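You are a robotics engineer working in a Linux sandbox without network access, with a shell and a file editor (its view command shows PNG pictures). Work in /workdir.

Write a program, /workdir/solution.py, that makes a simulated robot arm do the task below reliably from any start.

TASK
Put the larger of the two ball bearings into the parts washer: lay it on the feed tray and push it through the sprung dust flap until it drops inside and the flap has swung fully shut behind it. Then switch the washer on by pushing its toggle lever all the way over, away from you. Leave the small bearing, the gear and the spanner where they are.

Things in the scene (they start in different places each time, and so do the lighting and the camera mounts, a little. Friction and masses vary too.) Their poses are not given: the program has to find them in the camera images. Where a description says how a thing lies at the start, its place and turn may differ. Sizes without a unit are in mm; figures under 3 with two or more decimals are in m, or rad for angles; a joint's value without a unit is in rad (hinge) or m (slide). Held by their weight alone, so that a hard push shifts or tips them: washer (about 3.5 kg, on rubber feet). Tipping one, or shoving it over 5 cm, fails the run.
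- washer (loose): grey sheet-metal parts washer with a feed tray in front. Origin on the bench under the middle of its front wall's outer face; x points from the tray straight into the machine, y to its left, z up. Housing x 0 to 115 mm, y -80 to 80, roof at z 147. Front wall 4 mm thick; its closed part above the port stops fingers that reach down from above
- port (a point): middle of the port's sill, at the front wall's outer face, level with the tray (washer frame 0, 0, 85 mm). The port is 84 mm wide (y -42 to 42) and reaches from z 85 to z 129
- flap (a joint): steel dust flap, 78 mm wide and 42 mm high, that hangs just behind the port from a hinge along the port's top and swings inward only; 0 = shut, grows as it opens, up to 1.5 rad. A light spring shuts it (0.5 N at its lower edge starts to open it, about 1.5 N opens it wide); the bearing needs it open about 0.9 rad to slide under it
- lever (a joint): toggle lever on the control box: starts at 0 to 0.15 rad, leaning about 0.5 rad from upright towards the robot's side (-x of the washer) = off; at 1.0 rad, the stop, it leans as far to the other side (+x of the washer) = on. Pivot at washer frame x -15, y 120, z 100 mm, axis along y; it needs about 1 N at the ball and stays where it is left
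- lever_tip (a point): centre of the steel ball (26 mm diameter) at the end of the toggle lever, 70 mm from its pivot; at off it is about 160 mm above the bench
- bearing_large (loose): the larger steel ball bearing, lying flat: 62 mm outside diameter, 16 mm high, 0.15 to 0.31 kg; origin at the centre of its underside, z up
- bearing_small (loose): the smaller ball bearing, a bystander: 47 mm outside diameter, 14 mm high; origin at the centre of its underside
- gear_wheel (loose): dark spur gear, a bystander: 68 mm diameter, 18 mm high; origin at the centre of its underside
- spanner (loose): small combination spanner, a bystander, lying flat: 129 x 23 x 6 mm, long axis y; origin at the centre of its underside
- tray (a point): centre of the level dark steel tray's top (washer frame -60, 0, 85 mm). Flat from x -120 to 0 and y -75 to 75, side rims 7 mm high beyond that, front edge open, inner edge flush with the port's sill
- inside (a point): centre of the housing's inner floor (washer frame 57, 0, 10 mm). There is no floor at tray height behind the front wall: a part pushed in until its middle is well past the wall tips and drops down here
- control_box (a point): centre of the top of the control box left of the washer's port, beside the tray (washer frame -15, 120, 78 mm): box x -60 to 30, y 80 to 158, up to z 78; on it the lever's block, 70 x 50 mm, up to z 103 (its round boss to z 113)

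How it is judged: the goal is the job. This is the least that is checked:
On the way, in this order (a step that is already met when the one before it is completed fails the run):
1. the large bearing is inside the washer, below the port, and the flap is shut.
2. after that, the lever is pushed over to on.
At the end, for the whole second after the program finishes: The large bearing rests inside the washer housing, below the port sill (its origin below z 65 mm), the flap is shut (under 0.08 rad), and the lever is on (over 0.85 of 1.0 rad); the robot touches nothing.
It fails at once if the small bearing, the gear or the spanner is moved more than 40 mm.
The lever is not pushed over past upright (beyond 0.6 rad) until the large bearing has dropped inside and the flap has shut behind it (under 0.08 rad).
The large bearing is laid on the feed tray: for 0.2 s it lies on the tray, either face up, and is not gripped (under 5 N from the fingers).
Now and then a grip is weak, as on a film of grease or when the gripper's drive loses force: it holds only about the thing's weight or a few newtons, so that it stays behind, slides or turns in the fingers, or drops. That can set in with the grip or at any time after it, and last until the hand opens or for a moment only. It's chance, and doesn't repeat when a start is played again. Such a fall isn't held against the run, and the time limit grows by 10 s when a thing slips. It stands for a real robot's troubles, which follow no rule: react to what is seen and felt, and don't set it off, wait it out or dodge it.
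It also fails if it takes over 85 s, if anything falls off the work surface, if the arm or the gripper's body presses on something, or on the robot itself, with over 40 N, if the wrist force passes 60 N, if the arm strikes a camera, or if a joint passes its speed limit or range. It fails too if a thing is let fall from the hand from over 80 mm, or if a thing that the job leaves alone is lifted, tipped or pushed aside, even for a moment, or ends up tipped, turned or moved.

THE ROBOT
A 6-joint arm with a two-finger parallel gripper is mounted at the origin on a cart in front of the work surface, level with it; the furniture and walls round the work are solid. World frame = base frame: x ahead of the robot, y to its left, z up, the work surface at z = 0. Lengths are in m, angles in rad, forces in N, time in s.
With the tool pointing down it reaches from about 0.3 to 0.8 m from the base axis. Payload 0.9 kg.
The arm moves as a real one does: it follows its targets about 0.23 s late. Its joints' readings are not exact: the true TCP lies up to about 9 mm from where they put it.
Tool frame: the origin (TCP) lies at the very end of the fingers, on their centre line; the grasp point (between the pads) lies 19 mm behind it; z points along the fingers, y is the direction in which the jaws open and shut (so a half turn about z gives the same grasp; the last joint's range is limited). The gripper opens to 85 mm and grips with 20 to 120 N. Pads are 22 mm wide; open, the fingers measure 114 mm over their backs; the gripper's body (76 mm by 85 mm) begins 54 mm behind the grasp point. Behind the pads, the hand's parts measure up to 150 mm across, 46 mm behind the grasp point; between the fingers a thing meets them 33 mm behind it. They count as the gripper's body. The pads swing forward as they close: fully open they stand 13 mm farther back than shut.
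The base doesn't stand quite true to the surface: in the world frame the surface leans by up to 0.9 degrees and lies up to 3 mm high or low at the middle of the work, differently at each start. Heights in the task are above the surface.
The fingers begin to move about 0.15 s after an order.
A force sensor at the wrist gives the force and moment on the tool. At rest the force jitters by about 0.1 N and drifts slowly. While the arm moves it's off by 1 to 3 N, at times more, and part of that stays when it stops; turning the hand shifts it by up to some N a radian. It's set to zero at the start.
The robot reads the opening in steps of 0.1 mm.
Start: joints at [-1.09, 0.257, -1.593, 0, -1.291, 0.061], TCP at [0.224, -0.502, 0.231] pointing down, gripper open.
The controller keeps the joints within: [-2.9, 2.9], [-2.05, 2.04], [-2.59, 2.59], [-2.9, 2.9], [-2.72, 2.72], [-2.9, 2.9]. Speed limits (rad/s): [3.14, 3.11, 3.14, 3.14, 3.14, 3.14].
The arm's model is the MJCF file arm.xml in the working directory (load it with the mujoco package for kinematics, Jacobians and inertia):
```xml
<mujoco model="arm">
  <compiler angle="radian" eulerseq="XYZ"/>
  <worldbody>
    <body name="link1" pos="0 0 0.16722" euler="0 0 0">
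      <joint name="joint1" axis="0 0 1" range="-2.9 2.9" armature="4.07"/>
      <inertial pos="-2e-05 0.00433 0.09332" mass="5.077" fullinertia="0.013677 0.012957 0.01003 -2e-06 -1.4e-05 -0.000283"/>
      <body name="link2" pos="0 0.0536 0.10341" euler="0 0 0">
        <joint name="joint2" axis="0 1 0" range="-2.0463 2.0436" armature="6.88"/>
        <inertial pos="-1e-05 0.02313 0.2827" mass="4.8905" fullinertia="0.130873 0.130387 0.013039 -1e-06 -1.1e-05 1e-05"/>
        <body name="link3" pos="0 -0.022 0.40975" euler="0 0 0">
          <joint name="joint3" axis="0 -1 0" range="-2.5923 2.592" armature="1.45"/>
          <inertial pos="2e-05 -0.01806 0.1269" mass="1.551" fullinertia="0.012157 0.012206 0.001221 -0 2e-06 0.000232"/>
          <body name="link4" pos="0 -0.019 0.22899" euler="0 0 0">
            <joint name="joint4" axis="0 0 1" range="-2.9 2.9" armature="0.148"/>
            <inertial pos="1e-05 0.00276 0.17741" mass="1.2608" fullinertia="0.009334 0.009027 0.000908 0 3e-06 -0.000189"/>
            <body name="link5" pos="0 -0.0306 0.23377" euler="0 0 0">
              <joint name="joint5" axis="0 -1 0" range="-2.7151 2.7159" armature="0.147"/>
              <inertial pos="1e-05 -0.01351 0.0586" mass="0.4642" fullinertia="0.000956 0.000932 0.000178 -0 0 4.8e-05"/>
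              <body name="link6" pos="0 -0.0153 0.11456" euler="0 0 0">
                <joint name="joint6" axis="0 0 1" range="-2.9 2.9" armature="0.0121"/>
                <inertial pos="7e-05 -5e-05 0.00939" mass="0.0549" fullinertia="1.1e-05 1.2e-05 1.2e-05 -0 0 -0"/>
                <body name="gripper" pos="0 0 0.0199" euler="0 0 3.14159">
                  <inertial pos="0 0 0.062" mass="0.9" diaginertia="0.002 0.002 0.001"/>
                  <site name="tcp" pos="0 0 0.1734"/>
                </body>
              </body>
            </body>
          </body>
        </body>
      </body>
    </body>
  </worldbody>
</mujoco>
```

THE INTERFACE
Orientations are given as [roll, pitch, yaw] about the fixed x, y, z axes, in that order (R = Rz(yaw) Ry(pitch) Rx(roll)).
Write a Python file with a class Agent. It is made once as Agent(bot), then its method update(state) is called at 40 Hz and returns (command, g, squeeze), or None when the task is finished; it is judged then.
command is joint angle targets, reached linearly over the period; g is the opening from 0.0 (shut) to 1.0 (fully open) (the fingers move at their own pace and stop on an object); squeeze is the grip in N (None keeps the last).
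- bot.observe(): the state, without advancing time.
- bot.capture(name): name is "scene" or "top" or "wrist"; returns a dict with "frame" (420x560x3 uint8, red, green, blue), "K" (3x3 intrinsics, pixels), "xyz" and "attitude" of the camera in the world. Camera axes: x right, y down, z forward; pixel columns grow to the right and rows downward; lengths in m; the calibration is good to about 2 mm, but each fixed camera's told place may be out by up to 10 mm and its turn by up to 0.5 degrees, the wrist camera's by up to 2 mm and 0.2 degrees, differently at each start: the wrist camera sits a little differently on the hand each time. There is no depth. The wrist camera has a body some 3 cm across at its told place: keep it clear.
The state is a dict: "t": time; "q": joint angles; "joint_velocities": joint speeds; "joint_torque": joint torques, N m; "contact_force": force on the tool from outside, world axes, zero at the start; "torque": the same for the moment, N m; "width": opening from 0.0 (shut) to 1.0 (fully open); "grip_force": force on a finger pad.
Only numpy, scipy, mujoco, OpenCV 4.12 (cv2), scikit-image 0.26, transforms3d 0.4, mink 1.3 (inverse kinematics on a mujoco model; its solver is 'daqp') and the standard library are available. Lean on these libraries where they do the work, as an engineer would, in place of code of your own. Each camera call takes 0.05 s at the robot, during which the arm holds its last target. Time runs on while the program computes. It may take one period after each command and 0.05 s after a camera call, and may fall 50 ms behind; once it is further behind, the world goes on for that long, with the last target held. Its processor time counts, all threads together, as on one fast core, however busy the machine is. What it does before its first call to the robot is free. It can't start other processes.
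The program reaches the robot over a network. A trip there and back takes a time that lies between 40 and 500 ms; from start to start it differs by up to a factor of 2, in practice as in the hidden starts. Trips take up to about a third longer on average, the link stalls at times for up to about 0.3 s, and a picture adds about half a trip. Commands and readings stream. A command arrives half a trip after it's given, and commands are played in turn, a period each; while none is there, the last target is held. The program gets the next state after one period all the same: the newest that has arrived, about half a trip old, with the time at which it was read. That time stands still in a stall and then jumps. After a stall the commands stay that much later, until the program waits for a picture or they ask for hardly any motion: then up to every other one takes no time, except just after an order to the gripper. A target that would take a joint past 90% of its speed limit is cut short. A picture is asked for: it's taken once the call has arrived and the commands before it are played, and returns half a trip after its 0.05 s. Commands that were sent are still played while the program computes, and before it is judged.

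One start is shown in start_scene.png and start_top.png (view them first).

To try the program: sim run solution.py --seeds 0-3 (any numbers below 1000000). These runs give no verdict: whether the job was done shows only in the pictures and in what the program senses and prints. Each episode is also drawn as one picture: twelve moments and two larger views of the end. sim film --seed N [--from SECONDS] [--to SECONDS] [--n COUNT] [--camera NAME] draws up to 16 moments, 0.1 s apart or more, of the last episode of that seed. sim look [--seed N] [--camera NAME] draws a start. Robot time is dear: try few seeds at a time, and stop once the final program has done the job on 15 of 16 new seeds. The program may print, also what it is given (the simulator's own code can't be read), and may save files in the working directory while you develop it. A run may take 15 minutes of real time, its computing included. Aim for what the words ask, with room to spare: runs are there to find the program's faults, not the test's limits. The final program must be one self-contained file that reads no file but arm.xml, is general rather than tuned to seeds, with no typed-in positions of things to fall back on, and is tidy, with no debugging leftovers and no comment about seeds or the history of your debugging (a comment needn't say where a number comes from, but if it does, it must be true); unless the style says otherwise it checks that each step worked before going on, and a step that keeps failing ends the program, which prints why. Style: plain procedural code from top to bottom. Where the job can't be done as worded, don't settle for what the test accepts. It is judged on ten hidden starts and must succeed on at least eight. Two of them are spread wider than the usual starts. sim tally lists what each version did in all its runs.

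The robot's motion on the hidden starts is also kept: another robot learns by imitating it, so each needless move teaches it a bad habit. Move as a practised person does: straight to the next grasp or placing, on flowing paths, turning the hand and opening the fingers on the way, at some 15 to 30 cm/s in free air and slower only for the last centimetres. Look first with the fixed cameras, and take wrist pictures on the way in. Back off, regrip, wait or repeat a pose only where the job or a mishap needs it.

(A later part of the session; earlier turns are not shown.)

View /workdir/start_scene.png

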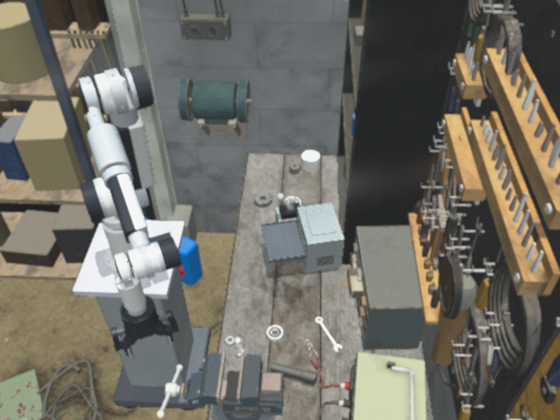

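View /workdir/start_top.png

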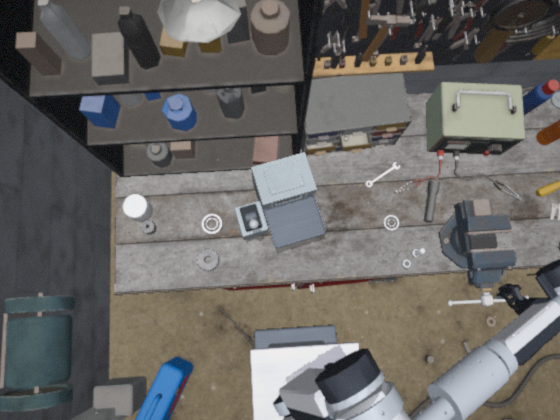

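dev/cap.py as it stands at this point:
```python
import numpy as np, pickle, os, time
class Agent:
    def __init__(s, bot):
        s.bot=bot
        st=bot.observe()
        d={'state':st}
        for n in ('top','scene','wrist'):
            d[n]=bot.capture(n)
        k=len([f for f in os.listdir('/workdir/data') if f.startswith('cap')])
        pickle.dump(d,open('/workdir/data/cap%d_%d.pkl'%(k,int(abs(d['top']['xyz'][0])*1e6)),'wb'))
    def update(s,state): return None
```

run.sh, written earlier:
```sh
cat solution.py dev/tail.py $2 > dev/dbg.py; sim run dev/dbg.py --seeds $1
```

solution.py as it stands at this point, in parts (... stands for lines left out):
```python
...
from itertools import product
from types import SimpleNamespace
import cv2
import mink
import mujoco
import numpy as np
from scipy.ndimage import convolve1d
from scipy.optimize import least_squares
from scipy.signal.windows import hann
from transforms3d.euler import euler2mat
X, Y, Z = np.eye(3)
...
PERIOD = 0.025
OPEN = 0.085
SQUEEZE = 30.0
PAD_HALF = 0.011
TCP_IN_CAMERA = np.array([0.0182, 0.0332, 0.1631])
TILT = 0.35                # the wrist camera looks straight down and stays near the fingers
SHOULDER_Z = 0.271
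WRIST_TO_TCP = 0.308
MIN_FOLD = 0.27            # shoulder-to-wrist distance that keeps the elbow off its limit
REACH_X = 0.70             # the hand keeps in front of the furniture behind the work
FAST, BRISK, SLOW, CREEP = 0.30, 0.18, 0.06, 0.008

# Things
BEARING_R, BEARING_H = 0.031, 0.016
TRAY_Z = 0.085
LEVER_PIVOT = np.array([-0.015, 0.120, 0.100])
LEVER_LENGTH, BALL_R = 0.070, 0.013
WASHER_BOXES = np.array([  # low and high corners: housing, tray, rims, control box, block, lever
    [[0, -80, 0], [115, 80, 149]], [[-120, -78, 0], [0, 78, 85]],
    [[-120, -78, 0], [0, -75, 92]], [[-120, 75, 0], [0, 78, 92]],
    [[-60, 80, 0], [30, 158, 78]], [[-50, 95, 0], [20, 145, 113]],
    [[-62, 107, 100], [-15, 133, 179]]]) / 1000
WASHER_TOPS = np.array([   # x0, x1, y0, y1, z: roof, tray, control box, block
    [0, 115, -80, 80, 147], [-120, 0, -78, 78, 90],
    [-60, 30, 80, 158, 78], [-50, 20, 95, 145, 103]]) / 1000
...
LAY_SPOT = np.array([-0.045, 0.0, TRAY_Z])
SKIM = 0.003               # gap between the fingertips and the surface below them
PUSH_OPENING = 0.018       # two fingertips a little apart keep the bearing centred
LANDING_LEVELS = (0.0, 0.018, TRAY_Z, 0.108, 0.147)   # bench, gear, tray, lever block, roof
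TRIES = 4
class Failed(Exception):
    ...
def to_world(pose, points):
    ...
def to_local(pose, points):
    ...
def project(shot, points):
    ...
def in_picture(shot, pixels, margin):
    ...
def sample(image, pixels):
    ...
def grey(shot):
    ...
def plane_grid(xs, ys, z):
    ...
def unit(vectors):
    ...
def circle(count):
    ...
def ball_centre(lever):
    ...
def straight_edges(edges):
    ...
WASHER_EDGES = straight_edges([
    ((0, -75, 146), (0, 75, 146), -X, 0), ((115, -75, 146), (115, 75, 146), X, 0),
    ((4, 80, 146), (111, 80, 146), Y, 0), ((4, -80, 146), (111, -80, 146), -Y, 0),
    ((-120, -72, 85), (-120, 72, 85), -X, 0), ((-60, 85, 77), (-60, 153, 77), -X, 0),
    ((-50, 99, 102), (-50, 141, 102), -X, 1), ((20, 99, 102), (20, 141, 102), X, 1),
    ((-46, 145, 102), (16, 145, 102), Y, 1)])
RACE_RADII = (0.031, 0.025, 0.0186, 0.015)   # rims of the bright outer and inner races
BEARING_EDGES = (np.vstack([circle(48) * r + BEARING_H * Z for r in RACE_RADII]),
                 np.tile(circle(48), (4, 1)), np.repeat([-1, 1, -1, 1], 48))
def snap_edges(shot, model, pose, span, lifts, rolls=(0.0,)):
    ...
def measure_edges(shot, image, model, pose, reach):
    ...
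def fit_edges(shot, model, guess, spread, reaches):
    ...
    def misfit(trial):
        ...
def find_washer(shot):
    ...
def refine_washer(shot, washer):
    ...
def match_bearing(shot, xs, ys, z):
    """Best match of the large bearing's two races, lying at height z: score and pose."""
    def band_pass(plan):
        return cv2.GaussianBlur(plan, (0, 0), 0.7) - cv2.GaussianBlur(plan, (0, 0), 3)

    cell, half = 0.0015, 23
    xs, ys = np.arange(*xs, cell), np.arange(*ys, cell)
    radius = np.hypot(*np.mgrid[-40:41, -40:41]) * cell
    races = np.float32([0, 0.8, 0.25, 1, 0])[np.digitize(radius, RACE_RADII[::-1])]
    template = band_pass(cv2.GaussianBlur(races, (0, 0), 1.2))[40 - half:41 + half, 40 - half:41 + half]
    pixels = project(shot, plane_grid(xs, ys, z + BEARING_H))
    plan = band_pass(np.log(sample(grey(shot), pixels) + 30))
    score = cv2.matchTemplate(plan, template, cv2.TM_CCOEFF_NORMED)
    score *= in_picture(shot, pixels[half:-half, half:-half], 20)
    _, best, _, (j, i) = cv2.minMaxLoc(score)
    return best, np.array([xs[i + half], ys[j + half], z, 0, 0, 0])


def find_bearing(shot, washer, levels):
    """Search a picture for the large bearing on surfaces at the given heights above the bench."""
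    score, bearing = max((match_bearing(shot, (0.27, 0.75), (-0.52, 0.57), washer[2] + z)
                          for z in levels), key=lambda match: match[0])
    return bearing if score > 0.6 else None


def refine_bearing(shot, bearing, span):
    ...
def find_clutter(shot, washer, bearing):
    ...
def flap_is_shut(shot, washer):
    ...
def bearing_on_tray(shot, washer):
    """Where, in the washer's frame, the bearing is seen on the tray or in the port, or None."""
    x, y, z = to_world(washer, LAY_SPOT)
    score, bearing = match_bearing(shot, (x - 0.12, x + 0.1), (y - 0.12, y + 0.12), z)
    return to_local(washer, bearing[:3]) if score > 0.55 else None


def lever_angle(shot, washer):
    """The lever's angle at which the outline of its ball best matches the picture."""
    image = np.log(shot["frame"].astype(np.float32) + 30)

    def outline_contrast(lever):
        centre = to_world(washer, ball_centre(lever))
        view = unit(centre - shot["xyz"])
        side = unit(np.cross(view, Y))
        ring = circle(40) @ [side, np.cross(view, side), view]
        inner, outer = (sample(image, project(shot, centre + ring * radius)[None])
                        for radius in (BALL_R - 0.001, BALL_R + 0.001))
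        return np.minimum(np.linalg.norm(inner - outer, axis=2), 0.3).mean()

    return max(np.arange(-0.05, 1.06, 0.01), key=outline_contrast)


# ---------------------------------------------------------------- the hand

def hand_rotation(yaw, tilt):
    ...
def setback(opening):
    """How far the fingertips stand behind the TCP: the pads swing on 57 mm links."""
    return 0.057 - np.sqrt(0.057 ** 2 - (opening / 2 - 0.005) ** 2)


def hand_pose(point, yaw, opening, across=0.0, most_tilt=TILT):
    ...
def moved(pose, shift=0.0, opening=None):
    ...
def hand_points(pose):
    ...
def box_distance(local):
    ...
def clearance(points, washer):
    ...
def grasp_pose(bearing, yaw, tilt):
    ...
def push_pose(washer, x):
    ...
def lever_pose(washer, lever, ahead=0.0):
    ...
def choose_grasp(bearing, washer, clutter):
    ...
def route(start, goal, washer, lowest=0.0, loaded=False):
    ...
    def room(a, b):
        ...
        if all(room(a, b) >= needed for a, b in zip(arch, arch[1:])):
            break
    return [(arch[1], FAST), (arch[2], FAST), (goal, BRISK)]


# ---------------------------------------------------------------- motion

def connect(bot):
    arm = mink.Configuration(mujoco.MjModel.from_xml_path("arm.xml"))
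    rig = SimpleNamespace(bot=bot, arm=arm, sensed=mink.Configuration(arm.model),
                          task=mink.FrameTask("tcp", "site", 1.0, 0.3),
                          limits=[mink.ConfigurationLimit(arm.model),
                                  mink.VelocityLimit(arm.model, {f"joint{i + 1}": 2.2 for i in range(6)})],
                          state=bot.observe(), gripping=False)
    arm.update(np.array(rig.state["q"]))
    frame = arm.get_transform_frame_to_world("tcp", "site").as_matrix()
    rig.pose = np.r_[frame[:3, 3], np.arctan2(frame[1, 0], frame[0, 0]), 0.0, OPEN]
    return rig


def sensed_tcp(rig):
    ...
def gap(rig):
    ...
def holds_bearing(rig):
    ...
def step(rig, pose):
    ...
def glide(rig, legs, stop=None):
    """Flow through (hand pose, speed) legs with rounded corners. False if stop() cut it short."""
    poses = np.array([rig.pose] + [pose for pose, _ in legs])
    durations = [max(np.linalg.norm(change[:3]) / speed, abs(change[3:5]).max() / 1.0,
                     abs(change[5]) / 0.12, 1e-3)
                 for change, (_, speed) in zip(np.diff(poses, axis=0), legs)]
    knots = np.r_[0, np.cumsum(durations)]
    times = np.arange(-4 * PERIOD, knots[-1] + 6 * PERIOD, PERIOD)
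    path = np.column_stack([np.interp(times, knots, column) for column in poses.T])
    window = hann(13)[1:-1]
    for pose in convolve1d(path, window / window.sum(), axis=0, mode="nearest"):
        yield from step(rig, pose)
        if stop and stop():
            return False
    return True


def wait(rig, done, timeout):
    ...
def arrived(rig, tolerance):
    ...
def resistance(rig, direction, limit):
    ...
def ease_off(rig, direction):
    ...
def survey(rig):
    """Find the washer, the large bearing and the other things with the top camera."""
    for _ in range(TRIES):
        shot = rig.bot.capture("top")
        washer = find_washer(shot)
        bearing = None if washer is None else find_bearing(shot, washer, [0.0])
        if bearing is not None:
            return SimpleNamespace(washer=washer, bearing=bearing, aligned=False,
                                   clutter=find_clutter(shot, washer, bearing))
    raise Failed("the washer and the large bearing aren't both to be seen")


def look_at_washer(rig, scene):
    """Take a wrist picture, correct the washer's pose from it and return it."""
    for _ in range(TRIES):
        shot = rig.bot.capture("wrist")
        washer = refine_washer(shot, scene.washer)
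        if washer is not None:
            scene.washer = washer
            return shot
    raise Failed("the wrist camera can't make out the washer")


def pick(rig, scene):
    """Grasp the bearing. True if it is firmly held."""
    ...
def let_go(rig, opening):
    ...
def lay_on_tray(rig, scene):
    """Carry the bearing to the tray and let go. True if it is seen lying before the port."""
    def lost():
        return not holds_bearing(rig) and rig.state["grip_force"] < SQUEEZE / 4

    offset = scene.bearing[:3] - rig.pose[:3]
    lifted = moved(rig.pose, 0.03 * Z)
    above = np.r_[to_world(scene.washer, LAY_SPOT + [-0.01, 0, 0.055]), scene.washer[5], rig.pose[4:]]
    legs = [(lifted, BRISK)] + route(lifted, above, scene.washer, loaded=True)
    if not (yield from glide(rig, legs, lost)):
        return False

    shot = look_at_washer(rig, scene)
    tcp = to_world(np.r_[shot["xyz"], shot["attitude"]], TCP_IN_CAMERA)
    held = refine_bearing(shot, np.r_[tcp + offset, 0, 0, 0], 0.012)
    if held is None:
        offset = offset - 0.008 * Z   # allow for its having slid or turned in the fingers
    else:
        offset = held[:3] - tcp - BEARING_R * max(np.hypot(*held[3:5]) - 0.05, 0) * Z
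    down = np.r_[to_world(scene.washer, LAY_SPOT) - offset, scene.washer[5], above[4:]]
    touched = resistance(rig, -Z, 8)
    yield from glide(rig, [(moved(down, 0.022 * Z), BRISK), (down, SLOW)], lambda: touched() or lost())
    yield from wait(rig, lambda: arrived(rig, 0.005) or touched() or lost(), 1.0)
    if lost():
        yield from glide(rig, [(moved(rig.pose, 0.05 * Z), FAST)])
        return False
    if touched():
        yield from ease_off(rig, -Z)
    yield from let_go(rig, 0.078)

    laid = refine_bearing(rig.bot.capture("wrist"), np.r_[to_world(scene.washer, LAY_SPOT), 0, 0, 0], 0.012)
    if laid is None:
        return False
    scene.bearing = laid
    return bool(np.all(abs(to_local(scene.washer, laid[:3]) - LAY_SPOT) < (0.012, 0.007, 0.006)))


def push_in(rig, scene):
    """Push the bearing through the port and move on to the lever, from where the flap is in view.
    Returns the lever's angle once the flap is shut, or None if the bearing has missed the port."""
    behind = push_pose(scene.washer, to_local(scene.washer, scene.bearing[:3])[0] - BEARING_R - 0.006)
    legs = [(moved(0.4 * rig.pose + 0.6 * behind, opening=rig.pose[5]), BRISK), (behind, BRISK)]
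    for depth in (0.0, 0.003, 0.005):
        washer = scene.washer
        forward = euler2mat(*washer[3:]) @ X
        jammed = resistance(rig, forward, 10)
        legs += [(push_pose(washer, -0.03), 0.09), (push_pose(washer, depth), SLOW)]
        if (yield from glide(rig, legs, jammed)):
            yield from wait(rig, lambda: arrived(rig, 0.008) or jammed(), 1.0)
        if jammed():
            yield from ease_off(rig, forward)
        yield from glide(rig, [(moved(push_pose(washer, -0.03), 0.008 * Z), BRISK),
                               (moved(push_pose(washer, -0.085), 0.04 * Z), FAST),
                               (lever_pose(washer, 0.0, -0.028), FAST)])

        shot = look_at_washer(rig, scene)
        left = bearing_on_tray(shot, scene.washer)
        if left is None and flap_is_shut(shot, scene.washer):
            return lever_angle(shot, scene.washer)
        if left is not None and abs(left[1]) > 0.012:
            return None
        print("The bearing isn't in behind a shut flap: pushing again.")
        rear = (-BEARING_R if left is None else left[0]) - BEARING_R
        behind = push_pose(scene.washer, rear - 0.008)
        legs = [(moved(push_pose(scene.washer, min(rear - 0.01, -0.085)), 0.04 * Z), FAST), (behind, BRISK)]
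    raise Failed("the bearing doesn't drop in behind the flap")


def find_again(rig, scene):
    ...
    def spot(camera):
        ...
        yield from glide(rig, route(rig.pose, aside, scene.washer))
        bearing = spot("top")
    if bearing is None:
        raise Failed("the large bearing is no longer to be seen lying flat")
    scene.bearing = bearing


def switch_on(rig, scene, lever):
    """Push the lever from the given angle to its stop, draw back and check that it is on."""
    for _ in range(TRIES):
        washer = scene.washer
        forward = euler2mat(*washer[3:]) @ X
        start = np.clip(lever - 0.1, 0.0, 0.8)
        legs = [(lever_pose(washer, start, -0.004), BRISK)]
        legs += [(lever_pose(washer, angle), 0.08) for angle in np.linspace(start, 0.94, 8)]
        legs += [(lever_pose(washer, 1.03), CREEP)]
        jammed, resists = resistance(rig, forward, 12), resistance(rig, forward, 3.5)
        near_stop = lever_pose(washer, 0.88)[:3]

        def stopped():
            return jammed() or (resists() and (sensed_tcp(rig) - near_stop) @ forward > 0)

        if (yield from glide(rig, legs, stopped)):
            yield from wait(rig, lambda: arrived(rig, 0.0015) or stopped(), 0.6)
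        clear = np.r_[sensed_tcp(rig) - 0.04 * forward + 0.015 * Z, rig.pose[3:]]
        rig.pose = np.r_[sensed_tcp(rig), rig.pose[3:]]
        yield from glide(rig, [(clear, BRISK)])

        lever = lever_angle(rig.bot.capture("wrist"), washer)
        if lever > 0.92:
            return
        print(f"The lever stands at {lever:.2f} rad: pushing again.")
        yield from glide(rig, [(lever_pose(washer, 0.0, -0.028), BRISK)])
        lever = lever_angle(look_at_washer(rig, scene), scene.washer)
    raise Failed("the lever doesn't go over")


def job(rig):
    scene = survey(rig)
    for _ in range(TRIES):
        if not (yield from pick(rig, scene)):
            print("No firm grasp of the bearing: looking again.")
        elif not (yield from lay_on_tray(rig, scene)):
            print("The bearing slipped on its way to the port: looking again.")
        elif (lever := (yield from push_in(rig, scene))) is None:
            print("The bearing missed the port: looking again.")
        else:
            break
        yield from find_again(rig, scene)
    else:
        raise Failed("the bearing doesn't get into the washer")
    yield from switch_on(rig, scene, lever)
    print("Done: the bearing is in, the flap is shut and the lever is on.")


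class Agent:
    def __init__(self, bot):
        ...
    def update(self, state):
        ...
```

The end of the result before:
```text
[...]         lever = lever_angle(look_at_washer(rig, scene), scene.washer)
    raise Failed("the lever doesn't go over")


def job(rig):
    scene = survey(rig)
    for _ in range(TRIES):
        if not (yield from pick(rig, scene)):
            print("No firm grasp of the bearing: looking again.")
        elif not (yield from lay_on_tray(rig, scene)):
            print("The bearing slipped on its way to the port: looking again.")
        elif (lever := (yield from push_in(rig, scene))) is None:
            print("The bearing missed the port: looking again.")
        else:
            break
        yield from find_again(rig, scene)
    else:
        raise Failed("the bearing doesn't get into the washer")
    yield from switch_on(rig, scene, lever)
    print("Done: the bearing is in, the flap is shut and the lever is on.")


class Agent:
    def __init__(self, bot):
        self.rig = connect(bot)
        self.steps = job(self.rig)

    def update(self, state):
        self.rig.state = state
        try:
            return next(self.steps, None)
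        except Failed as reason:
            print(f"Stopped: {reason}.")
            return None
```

```bash
cd /workdir; python - <<'E'
s=open('solution.py').read()
def rep(a,b):
    global s
    assert s.count(a)==1,a
    s=s.replace(a,b)
rep("the pads swing on 57 mm links.","the pads swing back on an arc as they open.")
rep("Returns the lever's angle once the flap is shut, or None if the bearing has missed the port.","True once it is in and the flap is shut; False if it has missed the port.")
rep("            return lever_angle(shot, scene.washer)\n        if left is not None and abs(left[1]) > 0.012:\n            return None\n",
    "            scene.lever = lever_angle(shot, scene.washer)\n            return True\n        if left is not None and abs(left[1]) > 0.012:\n            return False\n")
rep("elif (lever := (yield from push_in(rig, scene))) is None:","elif not (yield from push_in(rig, scene)):")
rep("bearing=bearing, aligned=False,","bearing=bearing, lever=0.0, aligned=False,")
rep("def switch_on(rig, scene, lever):","def switch_on(rig, scene):")
rep("Push the lever from the given angle to its stop","Push the lever to its stop")
rep("np.clip(lever - 0.1,","np.clip(scene.lever - 0.1,")
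rep('''        clear = np.r_[sensed_tcp(rig) - 0.04 * forward + 0.015 * Z, rig.pose[3:]]
        rig.pose = np.r_[sensed_tcp(rig), rig.pose[3:]]
        yield from glide(rig, [(clear, BRISK)])

        lever = lever_angle(rig.bot.capture("wrist"), washer)
        if lever > 0.92:
            return
        print(f"The lever stands at {lever:.2f} rad: pushing again.")''','''        rig.pose = np.r_[sensed_tcp(rig), rig.pose[3:]]
        yield from glide(rig, [(moved(rig.pose, 0.015 * Z - 0.04 * forward), BRISK)])

        scene.lever = lever_angle(rig.bot.capture("wrist"), washer)
        if scene.lever > 0.92:
            return
        print(f"The lever stands at {scene.lever:.2f} rad: pushing again.")''')
rep("        lever = lever_angle(look_at","        scene.lever = lever_angle(look_at")
rep("switch_on(rig, scene, lever)","switch_on(rig, scene)")
rep('print("Done: the bearing is in, the flap is shut and the lever is on.")','print(f"Done: the bearing is in, the flap is shut and the lever is at {scene.lever:.2f} rad.")')
rep('''    rig = SimpleNamespace(bot=bot, arm=arm, sensed=mink.Configuration(arm.model),
                          task=mink.FrameTask("tcp", "site", 1.0, 0.3),
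                          limits=[mink.ConfigurationLimit(arm.model),
                                  mink.VelocityLimit(arm.model, {f"joint{i + 1}": 2.2 for i in range(6)})],
''','''    limits = [mink.ConfigurationLimit(arm.model),
              mink.VelocityLimit(arm.model, {f"joint{i + 1}": JOINT_SPEED for i in range(6)})]
    rig = SimpleNamespace(bot=bot, arm=arm, sensed=mink.Configuration(arm.model),
                          task=mink.FrameTask("tcp", "site", 1.0, 0.3), limits=limits,
''')
rep("def connect(bot):\n",'def connect(bot):\n    """The robot, its latest state, and the joint angles and hand pose last commanded."""\n')
rep("0.30, 0.18, 0.06, 0.008\n","0.30, 0.18, 0.06, 0.008\nJOINT_SPEED, TURN_SPEED, FINGER_SPEED = 2.2, 1.0, 0.12\n")
rep(".max() / 1.0,",".max() / TURN_SPEED,");rep("abs(change[5]) / 0.12,","abs(change[5]) / FINGER_SPEED,")
rep('''    template = band_pass(cv2.GaussianBlur(races, (0, 0), 1.2))[40 - half:41 + half, 40 - half:41 + half]
''','''    middle = slice(40 - half, 41 + half)
    template = band_pass(cv2.GaussianBlur(races, (0, 0), 1.2))[middle, middle]
''')
rep('''    laid = refine_bearing(rig.bot.capture("wrist"), np.r_[to_world(scene.washer, LAY_SPOT), 0, 0, 0], 0.012)''','''    laid = refine_bearing(rig.bot.capture("wrist"), np.r_[spot, 0, 0, 0], 0.012)''')
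rep('''    down = np.r_[to_world(scene.washer, LAY_SPOT) - offset,''','''    spot = to_world(scene.washer, LAY_SPOT)
    down = np.r_[spot - offset,''')
rep('''    yield from glide(rig, [(moved(down, 0.022 * Z), BRISK), (down, SLOW)], lambda: touched() or lost())''','''    legs = [(moved(down, 0.022 * Z), BRISK), (down, SLOW)]
    yield from glide(rig, legs, lambda: touched() or lost())''')
rep('''        behind = push_pose(scene.washer, rear - 0.008)
        legs = [(moved(push_pose(scene.washer, min(rear - 0.01, -0.085)), 0.04 * Z), FAST), (behind, BRISK)]''','''        legs = [(moved(push_pose(scene.washer, min(rear - 0.01, -0.085)), 0.04 * Z), FAST),
                (push_pose(scene.washer, rear - 0.008), BRISK)]''')
open('solution.py','w').write(s)
E
sim run solution.py --seeds 100-107
```

```text
seed 100: ran (15.41 s)
  peaks (forces smoothed over 0.04 s; joint_speed as a share of its limit): {'wrist_N': 19.74, 'joint_speed': 0.32}
  printed:
    Done: the bearing is in, the flap is shut and the lever is at 0.97 rad.
seed 101: ran (17.31 s, 0.12 s of it while the program computed)
  peaks (forces smoothed over 0.04 s; joint_speed as a share of its limit): {'wrist_N': 13.95, 'joint_speed': 0.36}
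  printed:
    Done: the bearing is in, the flap is shut and the lever is at 0.99 rad.
seed 102: ran (16.83 s, 0.15 s of it while the program computed)
  peaks (forces smoothed over 0.04 s; joint_speed as a share of its limit): {'wrist_N': 13.11, 'joint_speed': 0.3}
  printed:
    Done: the bearing is in, the flap is shut and the lever is at 0.99 rad.
seed 103: ran (17.04 s, 0.1 s of it while the program computed)
  peaks (forces smoothed over 0.04 s; joint_speed as a share of its limit): {'wrist_N': 14.29, 'joint_speed': 0.34}
  printed:
    Done: the bearing is in, the flap is shut and the lever is at 0.98 rad.
seed 104: ran (16.98 s, 0.09 s of it while the program computed)
  peaks (forces smoothed over 0.04 s; joint_speed as a share of its limit): {'wrist_N': 15.86, 'joint_speed': 0.34}
  printed:
    Done: the bearing is in, the flap is shut and the lever is at 1.01 rad.
seed 105: ran (17.12 s, 0.11 s of it while the program computed)
  peaks (forces smoothed over 0.04 s; joint_speed as a share of its limit): {'wrist_N': 17.74, 'joint_speed': 0.31}
  printed:
    Done: the bearing is in, the flap is shut and the lever is at 1.00 rad.
seed 106: ran (15.58 s, 0.12 s of it while the program computed)
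  peaks (forces smoothed over 0.04 s; joint_speed as a share of its limit): {'wrist_N': 10.56, 'joint_speed': 0.26}
  printed:
    Done: the bearing is in, the flap is shut and the lever is at 0.97 rad.
seed 107: ran (17.79 s, 0.11 s of it while the program computed)
  peaks (forces smoothed over 0.04 s; joint_speed as a share of its limit): {'wrist_N': 16.18, 'joint_speed': 0.33}
  printed:
    Done: the bearing is in, the flap is shut and the lever is at 0.99 rad.
seed 100 drawn, picture: /workdir/pics/film_46_100.png
seed 101 drawn, picture: /workdir/pics/film_46_101.png
seed 102 drawn, picture: /workdir/pics/film_46_102.png
seed 103 drawn, picture: /workdir/pics/film_46_103.png
seed 104 drawn, picture: /workdir/pics/film_46_104.png
seed 105 drawn, picture: /workdir/pics/film_46_105.png
seed 106 drawn, picture: /workdir/pics/film_46_106.png
seed 107 drawn, picture: /workdir/pics/film_46_107.png
8 run
```

```bash
cd /workdir; sim run solution.py --seeds 108-115 | grep -v drawn; sim tally | tail -3
python - <<'E'
import cv2,glob,numpy as np
fs=sorted(glob.glob('pics/film_*_1[01][0-9].png'),key=lambda f:f[-7:])
ims=[]
for f in fs:
    im=cv2.imread(f);a=cv2.resize(im[675:,:600],(400,300));b=cv2.resize(im[675+140:675+340,700:1100],(400,200))
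    ims.append(cv2.putText(np.vstack([a,b]),f[-7:-4],(5,25),0,.8,(0,255,255),2))
for k in range(2): cv2.imwrite('pics/end%d.png'%k,np.vstack([np.hstack(ims[8*k+i:8*k+i+4]) for i in(0,4)]))
E
```

View /workdir/pics/end0.png

View /workdir/pics/end1.png

```text
seed 108: ran (15.35 s, 0.12 s of it while the program computed)
  peaks (forces smoothed over 0.04 s; joint_speed as a share of its limit): {'wrist_N': 21.76, 'joint_speed': 0.24}
  printed:
    Done: the bearing is in, the flap is shut and the lever is at 0.99 rad.
seed 109: ran (17.22 s, 0.12 s of it while the program computed)
  peaks (forces smoothed over 0.04 s; joint_speed as a share of its limit): {'wrist_N': 8.23, 'joint_speed': 0.27}
  printed:
    Done: the bearing is in, the flap is shut and the lever is at 0.99 rad.
seed 110: ran (17.47 s, 0.1 s of it while the program computed)
  peaks (forces smoothed over 0.04 s; joint_speed as a share of its limit): {'wrist_N': 8.51, 'joint_speed': 0.28}
  printed:
    Done: the bearing is in, the flap is shut and the lever is at 0.99 rad.
seed 111: ran (2.12 s, 0.17 s of it while the program computed)
  peaks (forces smoothed over 0.04 s; joint_speed as a share of its limit): {'wrist_N': 0.02, 'joint_speed': 0.0}
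  printed:
    Stopped: the washer and the large bearing aren't both to be seen.
seed 112: ran (20.96 s, 0.07 s of it while the program computed)
  peaks (forces smoothed over 0.04 s; joint_speed as a share of its limit): {'wrist_N': 13.72, 'joint_speed': 0.26}
  printed:
    The lever stands at 0.36 rad: pushing again.
    Done: the bearing is in, the flap is shut and the lever is at 1.00 rad.
seed 113: ran (14.8 s, 0.09 s of it while the program computed)
  peaks (forces smoothed over 0.04 s; joint_speed as a share of its limit): {'wrist_N': 24.69, 'joint_speed': 0.32}
  printed:
    Done: the bearing is in, the flap is shut and the lever is at 0.98 rad.
seed 114: ran (17.77 s, 0.13 s of it while the program computed)
  peaks (forces smoothed over 0.04 s; joint_speed as a share of its limit): {'wrist_N': 10.61, 'joint_speed': 0.27}
  printed:
    Done: the bearing is in, the flap is shut and the lever is at 0.98 rad.
seed 115: ran (16.57 s, 0.13 s of it while the program computed)
  peaks (forces smoothed over 0.04 s; joint_speed as a share of its limit): {'wrist_N': 14.73, 'joint_speed': 0.63}
  printed:
    Done: the bearing is in, the flap is shut and the lever is at 0.99 rad.
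8 run
version 11, dev/dbg.py: 1 runs, on seeds 9; peak wrist force 21 N, highest fall 102 mm, largest shift of a thing to be left alone 0 mm
version 12, dev/dbg.py: 1 runs, on seeds 10; peak wrist force 19 N, highest fall 140 mm, largest shift of a thing to be left alone 0 mm
version 13, solution.py as it stands: 16 runs, on seeds 100-115; peak wrist force 25 N, highest fall 33 mm, largest shift of a thing to be left alone 0 mm
Traceback (most recent call last):
  File "<stdin>", line 7, in <module>
ValueError: all the input array dimensions except for the concatenation axis must match exactly, but along dimension 1, the array at index 0 has size 1600 and the array at index 1 has size 1200
```

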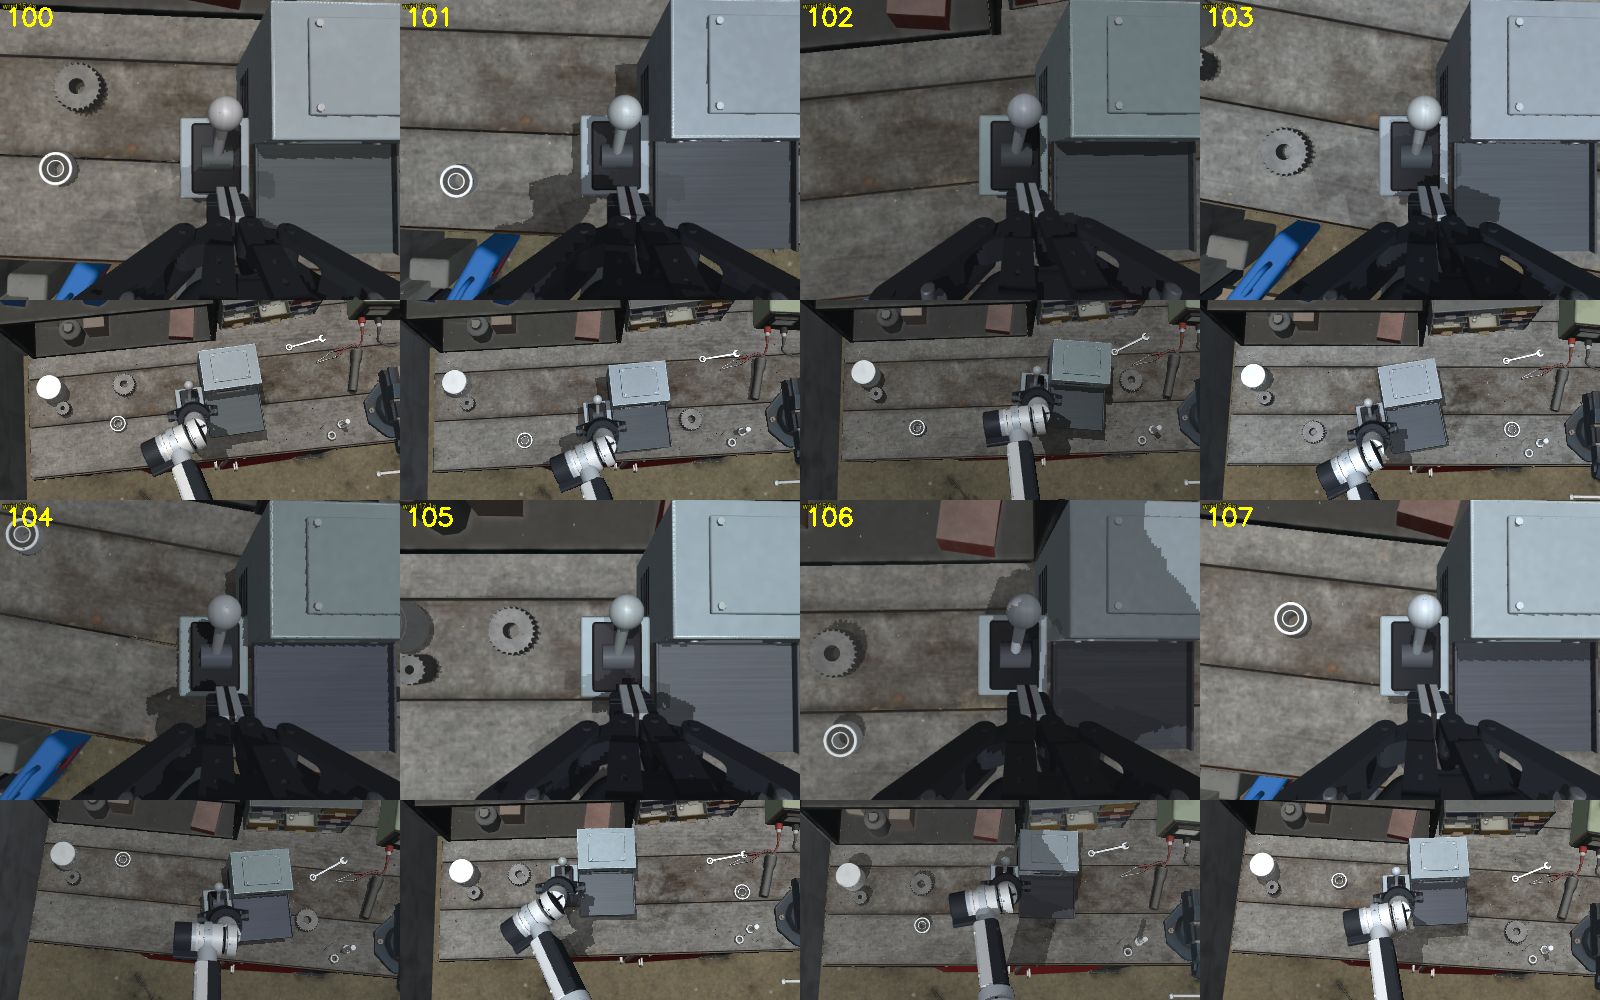

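```text
The path /workdir/pics/end1.png does not exist. Please provide a valid path.
```

```bash
cd /workdir; sim run dev/cap.py --seeds 111 | head -1; f=$(ls -t data/cap* | head -1); echo $f; sh dev/run.sh 112; python - $f <<'E'
import sys,pickle;sys.path.insert(0,'.')
from solution import *
d=pickle.load(open(sys.argv[1],'rb'));print(find_washer(d['top']),match_bearing(d['top'],(.27,.75),(-.52,.57),0),match_bearing(d['scene'],(.27,.75),(-.52,.57),0))
cv2.imwrite('pics/z2.png',np.vstack([cv2.resize(d[n]['frame'][130:370,80:480,::-1],None,fx=3,fy=3,interpolation=cv2.INTER_CUBIC) for n in('top','scene')]))
E
```

View /workdir/pics/z2.png

```text
seed 111: ran (1.78 s)
data/cap24_291890.pkl
seed 112: ran (21.17 s, 0.29 s of it while the program computed)
  peaks (forces smoothed over 0.04 s; joint_speed as a share of its limit): {'wrist_N': 13.72, 'joint_speed': 0.26}
  printed:
      fit 214 sup 1.00 [ 0.4773  0.0693  0.      0.     -0.     -0.2429]
      fit 192 sup 0.99 [ 0.5992  0.3189  0.0011 -0.0087 -0.0221  0.    ]
      fit 214 sup 0.78 [ 0.4824  0.0627 -0.001   0.0112 -0.0267 -0.2318]
      fit 192 sup 0.97 [ 0.425   0.0872  0.1515  0.001  -0.0107 -0.    ]
      fit 192 sup 0.99 [ 0.436   0.0729  0.0826  0.0315 -0.0282 -0.    ]
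      laid [-0.0453  0.0002  0.0848]
      fit 214 sup 0.80 [ 0.481   0.0667 -0.003   0.0218 -0.0006 -0.2358]
      flap True 0.088 [231 232 223 111  33  61 114 151 145 138 136 132 130 132]
      lever 0.01
      lever 0.35
    The lever stands at 0.35 rad: pushing again.
      fit 214 sup 0.86 [ 0.4831  0.0678 -0.0014  0.0451 -0.03   -0.2359]
      lever 1.03
      lever 1.00
    Done: the bearing is in, the flap is shut and the lever is at 1.00 rad.
    log 245724 F>7: [(6.0, 15)]
seed 112 drawn, picture: /workdir/pics/film_56_112.png
1 run
[ 5.21642715e-01 -1.88390275e-01  1.19121645e-05 -9.52327713e-09
 -1.35721363e-06  7.45198017e-02] (0.4832516610622406, array([0.5895, 0.3095, 0.    , 0.    , 0.    , 0.    ])) (0.40215572714805603, array([ 0.4515, -0.214 ,  0.    ,  0.    ,  0.    ,  0.    ]))
```

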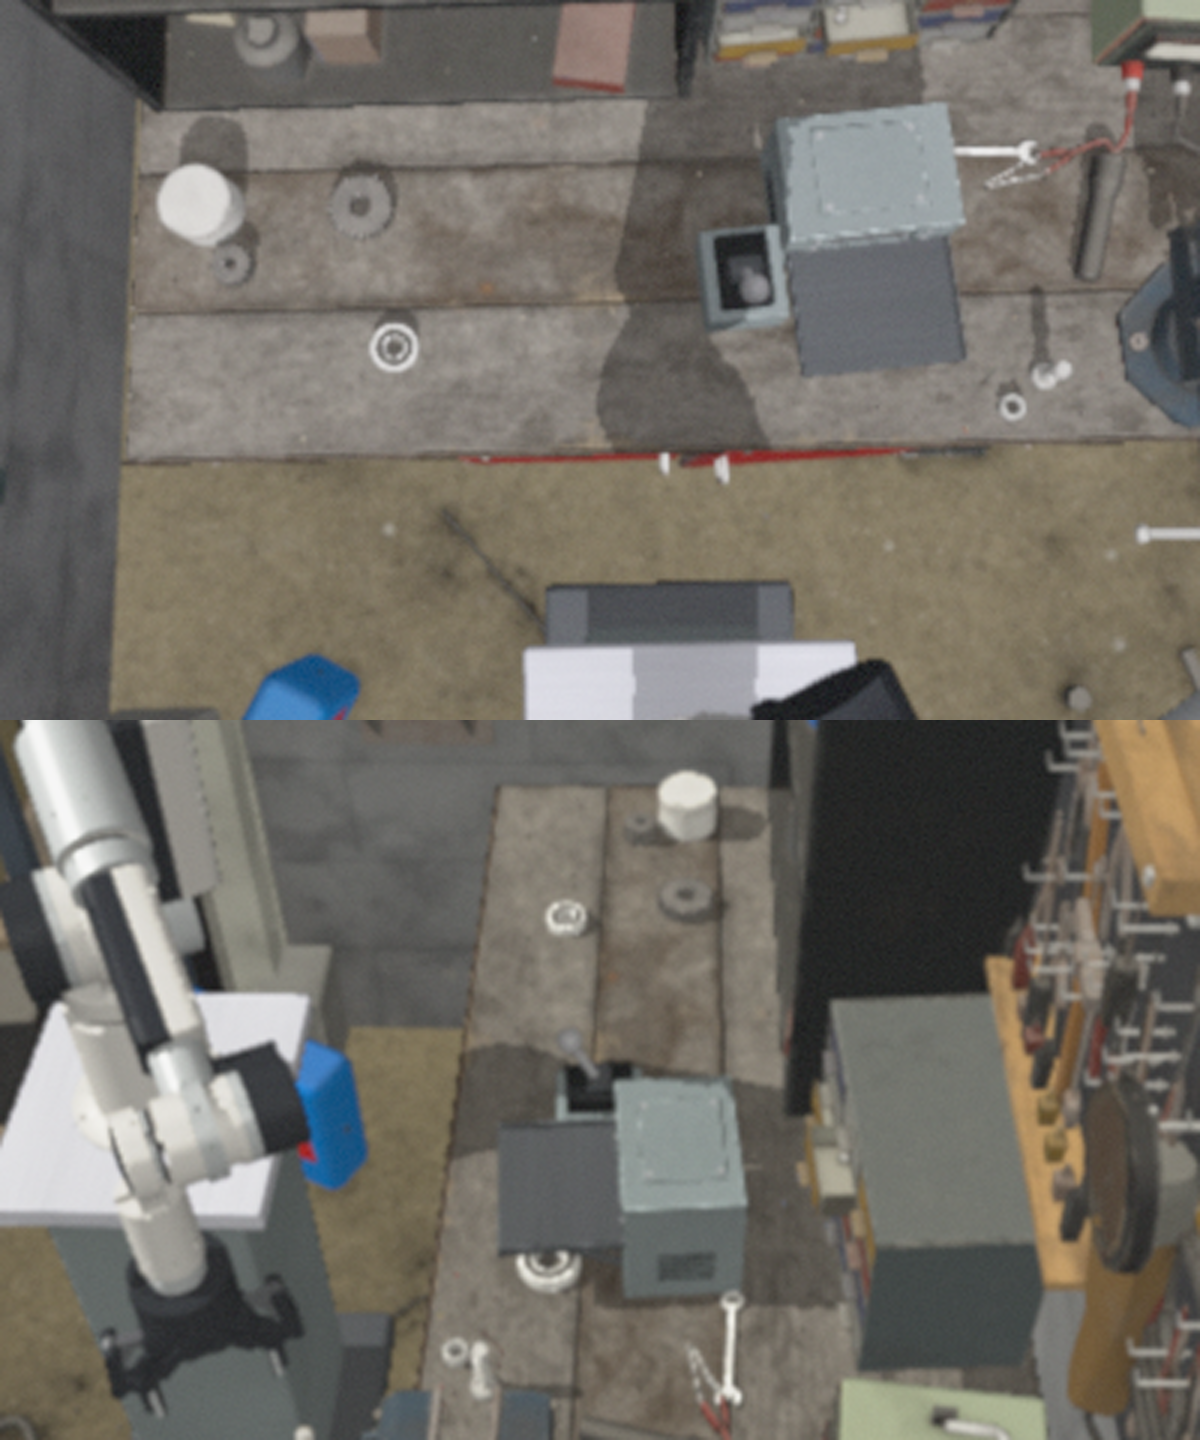

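```bash
cd /workdir; cat > dev/t8.py <<'E'
import sys,pickle,glob,time;sys.path.insert(0,'.')
from solution import *
pics=pickle.load(open('data/r_245724.pkl','rb'))[1];w=refine_washer(pics[4][1],find_washer(pics[0][1]));c=pics[5][1];im=cv2.resize(c['frame'][...,::-1],None,fx=2,fy=2)
for a in(.35,1.): 
    ce=to_world(w,ball_centre(a))
    for u in project(c,ce+circle(30)*BALL_R): cv2.circle(im,tuple((u*2).astype(int)),1,(0,0,255),-1)
for u in project(c,to_world(w,WASHER_EDGES[0])): cv2.circle(im,tuple((u*2).astype(int)),1,(0,255,0),-1)
cv2.imwrite('pics/z.png',im)
print([round(match_bearing(pickle.load(open(f,'rb'))['scene'],(.27,.75),(-.52,.57),0)[0],2) for f in sorted(glob.glob('data/cap*'))])
E
python dev/t8.py; mkdir -p data/look; time (for s in $(seq 200 349); do p=$(sim look --seed $s --camera top | cut -d' ' -f2); mv $p data/look/$s.png; done)
cat > dev/t9.py <<'E'
import sys,pickle,glob;sys.path.insert(0,'.')
from solution import *
np.set_printoptions(precision=0,suppress=True)
cs=[pickle.load(open(f,'rb'))['top'] for f in glob.glob('data/cap*')]
c=dict(K=cs[0]['K'],xyz=np.mean([x['xyz'] for x in cs],0),attitude=np.mean([x['attitude'] for x in cs],0));D=[]
for f in sorted(glob.glob('data/look/*')):
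    c['frame']=cv2.imread(f)[...,::-1].copy();w=find_washer(c);s,b=match_bearing(c,(.27,.75),(-.52,.57),0)
    if w is None: print(f,'no washer');continue
    l=to_local(w,b[:3]);d=box_distance(l);D.append(d)
    if s<.75 or d<.055: print(f,'%.2f'%s,w[[0,1,5]]*1e3,l*1e3,round(d*1e3))
E
python dev/t9.py
```

View /workdir/pics/z.png

```text
[0.6, 0.6, 0.63, 0.57, 0.59, 0.54, 0.6, 0.59, 0.52, 0.47, 0.64, 0.63, 0.45, 0.73, 0.64, 0.53, 0.4, 0.33, 0.64, 0.8, 0.35, 0.77, 0.46, 0.76, 0.52]
data/look/211.png 0.64 [ 513. -130.  121.] [ -66. -105.    0.] 27
data/look/215.png 0.86 [594. -76. 151.] [ -87. -131.   -0.] 53
data/look/236.png 0.91 [477. -55. 148.] [-116. -128.    0.] 50
data/look/266.png 0.90 [ 570. -132. -111.] [ -38. -126.    0.] 48
data/look/307.png 0.89 [519. -87. 199.] [-124. -129.    0.] 51
data/look/324.png 0.88 [497. -82. -78.] [  76. -134.   -0.] 54
data/look/325.png 0.92 [562. -52.  64.] [-123. -131.   -0.] 54

real	7m14.119s
user	0m5.230s
sys	0m1.322s
```

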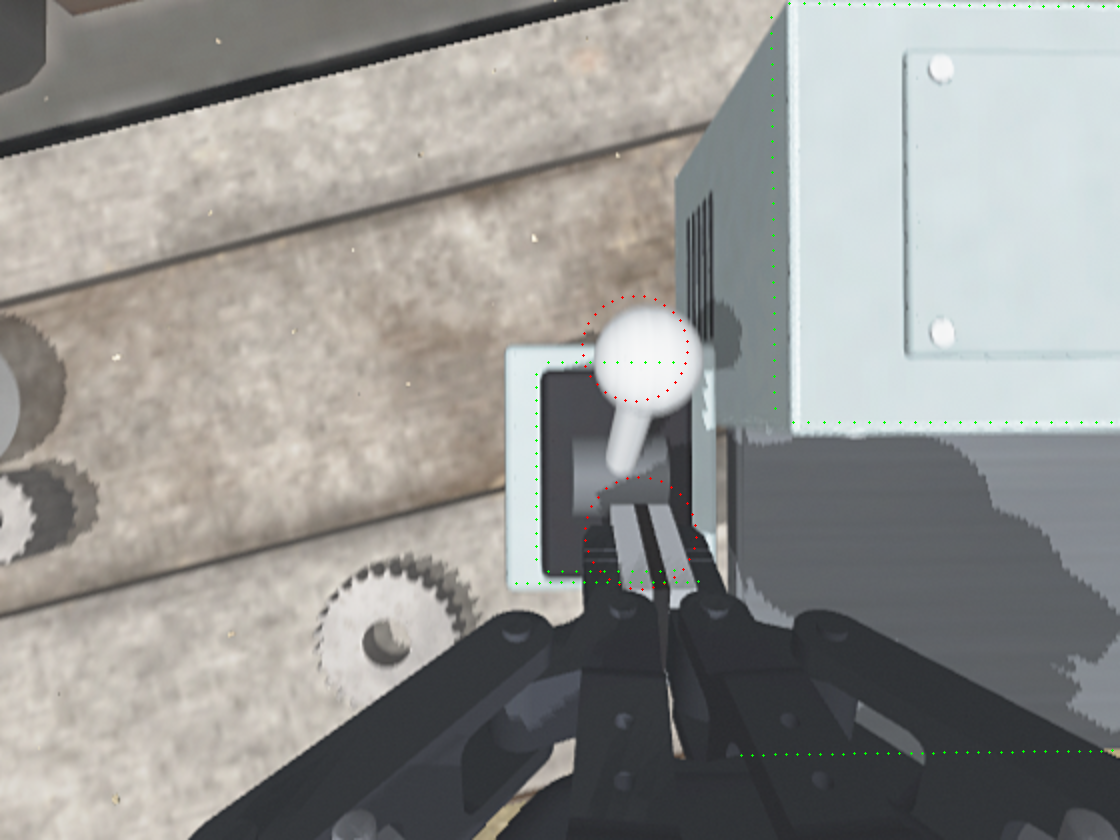

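```bash
cd /workdir; python - <<'E'
s=open('solution.py').read()
def rep(a,b):
    global s
    assert s.count(a)==1,a
    s=s.replace(a,b)
rep('''    def outline_contrast(lever):
        centre = to_world(washer, ball_centre(lever))
        view = unit(centre - shot["xyz"])
        side = unit(np.cross(view, Y))
        ring = circle(40) @ [side, np.cross(view, side), view]
        inner, outer = (sample(image, project(shot, centre + ring * radius)[None])
                        for radius in (BALL_R - 0.001, BALL_R + 0.001))
        return np.minimum(np.linalg.norm(inner - outer, axis=2), 0.3).mean()
''','''    slack = np.linspace(-0.004, 0.004, 9)[:, None, None] * Y

    def outline_contrast(lever):
        centre = to_world(washer, ball_centre(lever))
        view = unit(centre - shot["xyz"])
        side = unit(np.cross(view, Y))
        ring = circle(40) @ [side, np.cross(view, side), view]
        inner, outer = (sample(image, project(shot, centre + slack + ring * radius))
                        for radius in (BALL_R - 0.001, BALL_R + 0.001))
        return np.minimum(np.linalg.norm(inner - outer, axis=2), 0.3).mean(axis=1).max()
''')
rep("+ 30)\n\n    slack","+ 30)\n    slack")
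rep('''        scene.lever = lever_angle(rig.bot.capture("wrist"), washer)
        if scene.lever > 0.92:
            return
        print(f"The lever stands at {scene.lever:.2f} rad: pushing again.")
        yield from glide(rig, [(lever_pose(washer, 0.0, -0.028), BRISK)])
        scene.lever = lever_angle(look_at_washer(rig, scene), scene.washer)
''','''        shot = rig.bot.capture("wrist")
        refitted = refine_washer(shot, washer)
        scene.lever = lever_angle(shot, washer if refitted is None else refitted)
        if scene.lever < LEVER_ON:   # the fingers may be hiding the ball
            yield from glide(rig, [(lever_pose(washer, 0.0, -0.028), BRISK)])
            scene.lever = lever_angle(look_at_washer(rig, scene), scene.washer)
        if scene.lever >= LEVER_ON:
            return
        print(f"The lever stands at {scene.lever:.2f} rad: pushing again.")
''')
rep("TRIES = 4","LEVER_ON = 0.92\nTRIES = 4")
rep("return bearing if score > 0.6 else None","return bearing if score > BEARING_MATCH else None")
rep("if score > 0.55 else None","if score > BEARING_MATCH else None")
rep("LEVER_ON = 0.92\n","BEARING_MATCH = 0.55       # least correlation with the pattern of the bearing's races\nLEVER_ON = 0.92\n")
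rep('''    raise Failed("the washer and the large bearing aren't both to be seen")''','''    if washer is None:
        raise Failed("the washer isn't to be seen from above")
    raise Failed("the large bearing isn't to be seen from above; it may lie under the tray")''')
open('solution.py','w').write(s)
E
python - <<'E'
import sys,pickle,glob;sys.path.insert(0,'.')
from solution import *
for f in sorted(glob.glob('data/r_*')):
    pics=pickle.load(open(f,'rb'))[1];w0=find_washer(pics[0][1]);o=[]
    for k in ((4,5,6,7) if '245724' in f else (-2,-1)):
        c=pics[k][1];w=refine_washer(c,w0)
        o.append(None if w is None else (round(float(lever_angle(c,w)),2),bool(flap_is_shut(c,w)),bearing_on_tray(c,w) is not None))
    print(f,o)
E
sh dev/run.sh 211; sh dev/run.sh 324
```

```text
data/r_245724.pkl [(0.01, True, False), (1.0, False, False), (1.03, True, False), (1.01, False, False)]
data/r_259350.pkl [(0.03, True, False), (0.99, False, False)]
data/r_263596.pkl [(0.14, True, False), (0.98, False, False)]
data/r_266259.pkl [(0.05, True, False), (0.98, False, False)]
data/r_270744.pkl [(0.0, True, False), (0.97, False, False)]
data/r_273490.pkl [(0.11, True, False), (1.01, False, False)]
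data/r_280296.pkl [(-0.01, True, True), (1.01, False, True)]
data/r_285803.pkl [(0.01, True, False), (0.97, False, False)]
data/r_286498.pkl [(0.05, True, False), (0.98, False, False)]
data/r_295598.pkl [(0.12, True, False), (0.97, False, False)]
data/r_297691.pkl [(0.07, True, False), (0.98, False, False)]
seed 211: ran (10.69 s, 0.91 s of it while the program computed)
  peaks (forces smoothed over 0.04 s; joint_speed as a share of its limit): {'wrist_N': 20.34, 'joint_speed': 0.48}
  printed:
      fit 214 sup 0.97 [ 0.5054 -0.1409 -0.      0.      0.      0.0621]
      fit 192 sup 0.97 [ 0.4569 -0.248   0.0003 -0.0139  0.0086 -0.    ]
      fit 214 sup 0.10 [ 0.5228 -0.1473 -0.0006 -0.0256  0.0149  0.0703]
      fit 214 sup 0.11 [ 0.533  -0.134  -0.0053  0.0468  0.0424  0.0529]
      fit 214 sup 0.09 [ 0.5302 -0.1418  0.0141  0.0527 -0.0047  0.0322]
      fit 214 sup 0.13 [ 0.5302 -0.1454  0.0137  0.0394  0.0125  0.0444]
      fit 214 sup 0.15 [ 0.5283 -0.1463  0.0101  0.0549  0.0182  0.0303]
      fit 214 sup 0.14 [ 0.5302 -0.1468  0.0152  0.01    0.021   0.0479]
      fit 214 sup 0.18 [ 0.5284 -0.1442  0.0122  0.0606  0.0133  0.0334]
      fit 214 sup 0.12 [ 0.529  -0.1459  0.0141  0.031   0.0268  0.0505]
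    Stopped: the wrist camera can't make out the washer.
    log 272261 F>7: [(5.5, 11), (6.6, 12)]
seed 211 drawn, picture: /workdir/pics/film_57_211.png
1 run
seed 324: ran (17.62 s, 0.31 s of it while the program computed)
  peaks (forces smoothed over 0.04 s; joint_speed as a share of its limit): {'wrist_N': 17.2, 'joint_speed': 0.55}
  printed:
      fit 214 sup 0.98 [ 0.4966 -0.0819  0.     -0.      0.     -0.1099]
      fit 192 sup 1.00 [ 0.5571 -0.2256  0.0024 -0.0122  0.003   0.    ]
      fit 214 sup 0.76 [ 0.4993 -0.0817  0.002   0.037  -0.0202 -0.0914]
      fit 192 sup 0.97 [ 0.4392 -0.0853  0.1542 -0.0076  0.0032  0.    ]
      fit 192 sup 1.00 [ 0.4526 -0.0803  0.0858  0.0393 -0.0168 -0.    ]
      laid [-0.0449  0.0002  0.0847]
      fit 214 sup 0.85 [ 0.4971 -0.0812  0.0019  0.0189 -0.0006 -0.0958]
      flap True 0.088 [182 142 126  74  21  31  57  82  83  83  84  83  82  82]
      lever 0.11
      fit 214 sup 0.59 [ 0.4982 -0.0789  0.0037  0.0482 -0.0141 -0.09  ]
      lever 1.00
    Done: the bearing is in, the flap is shut and the lever is at 1.00 rad.
    log 265175 F>7: [(5.4, 18)]
seed 324 drawn, picture: /workdir/pics/film_58_324.png
1 run
```

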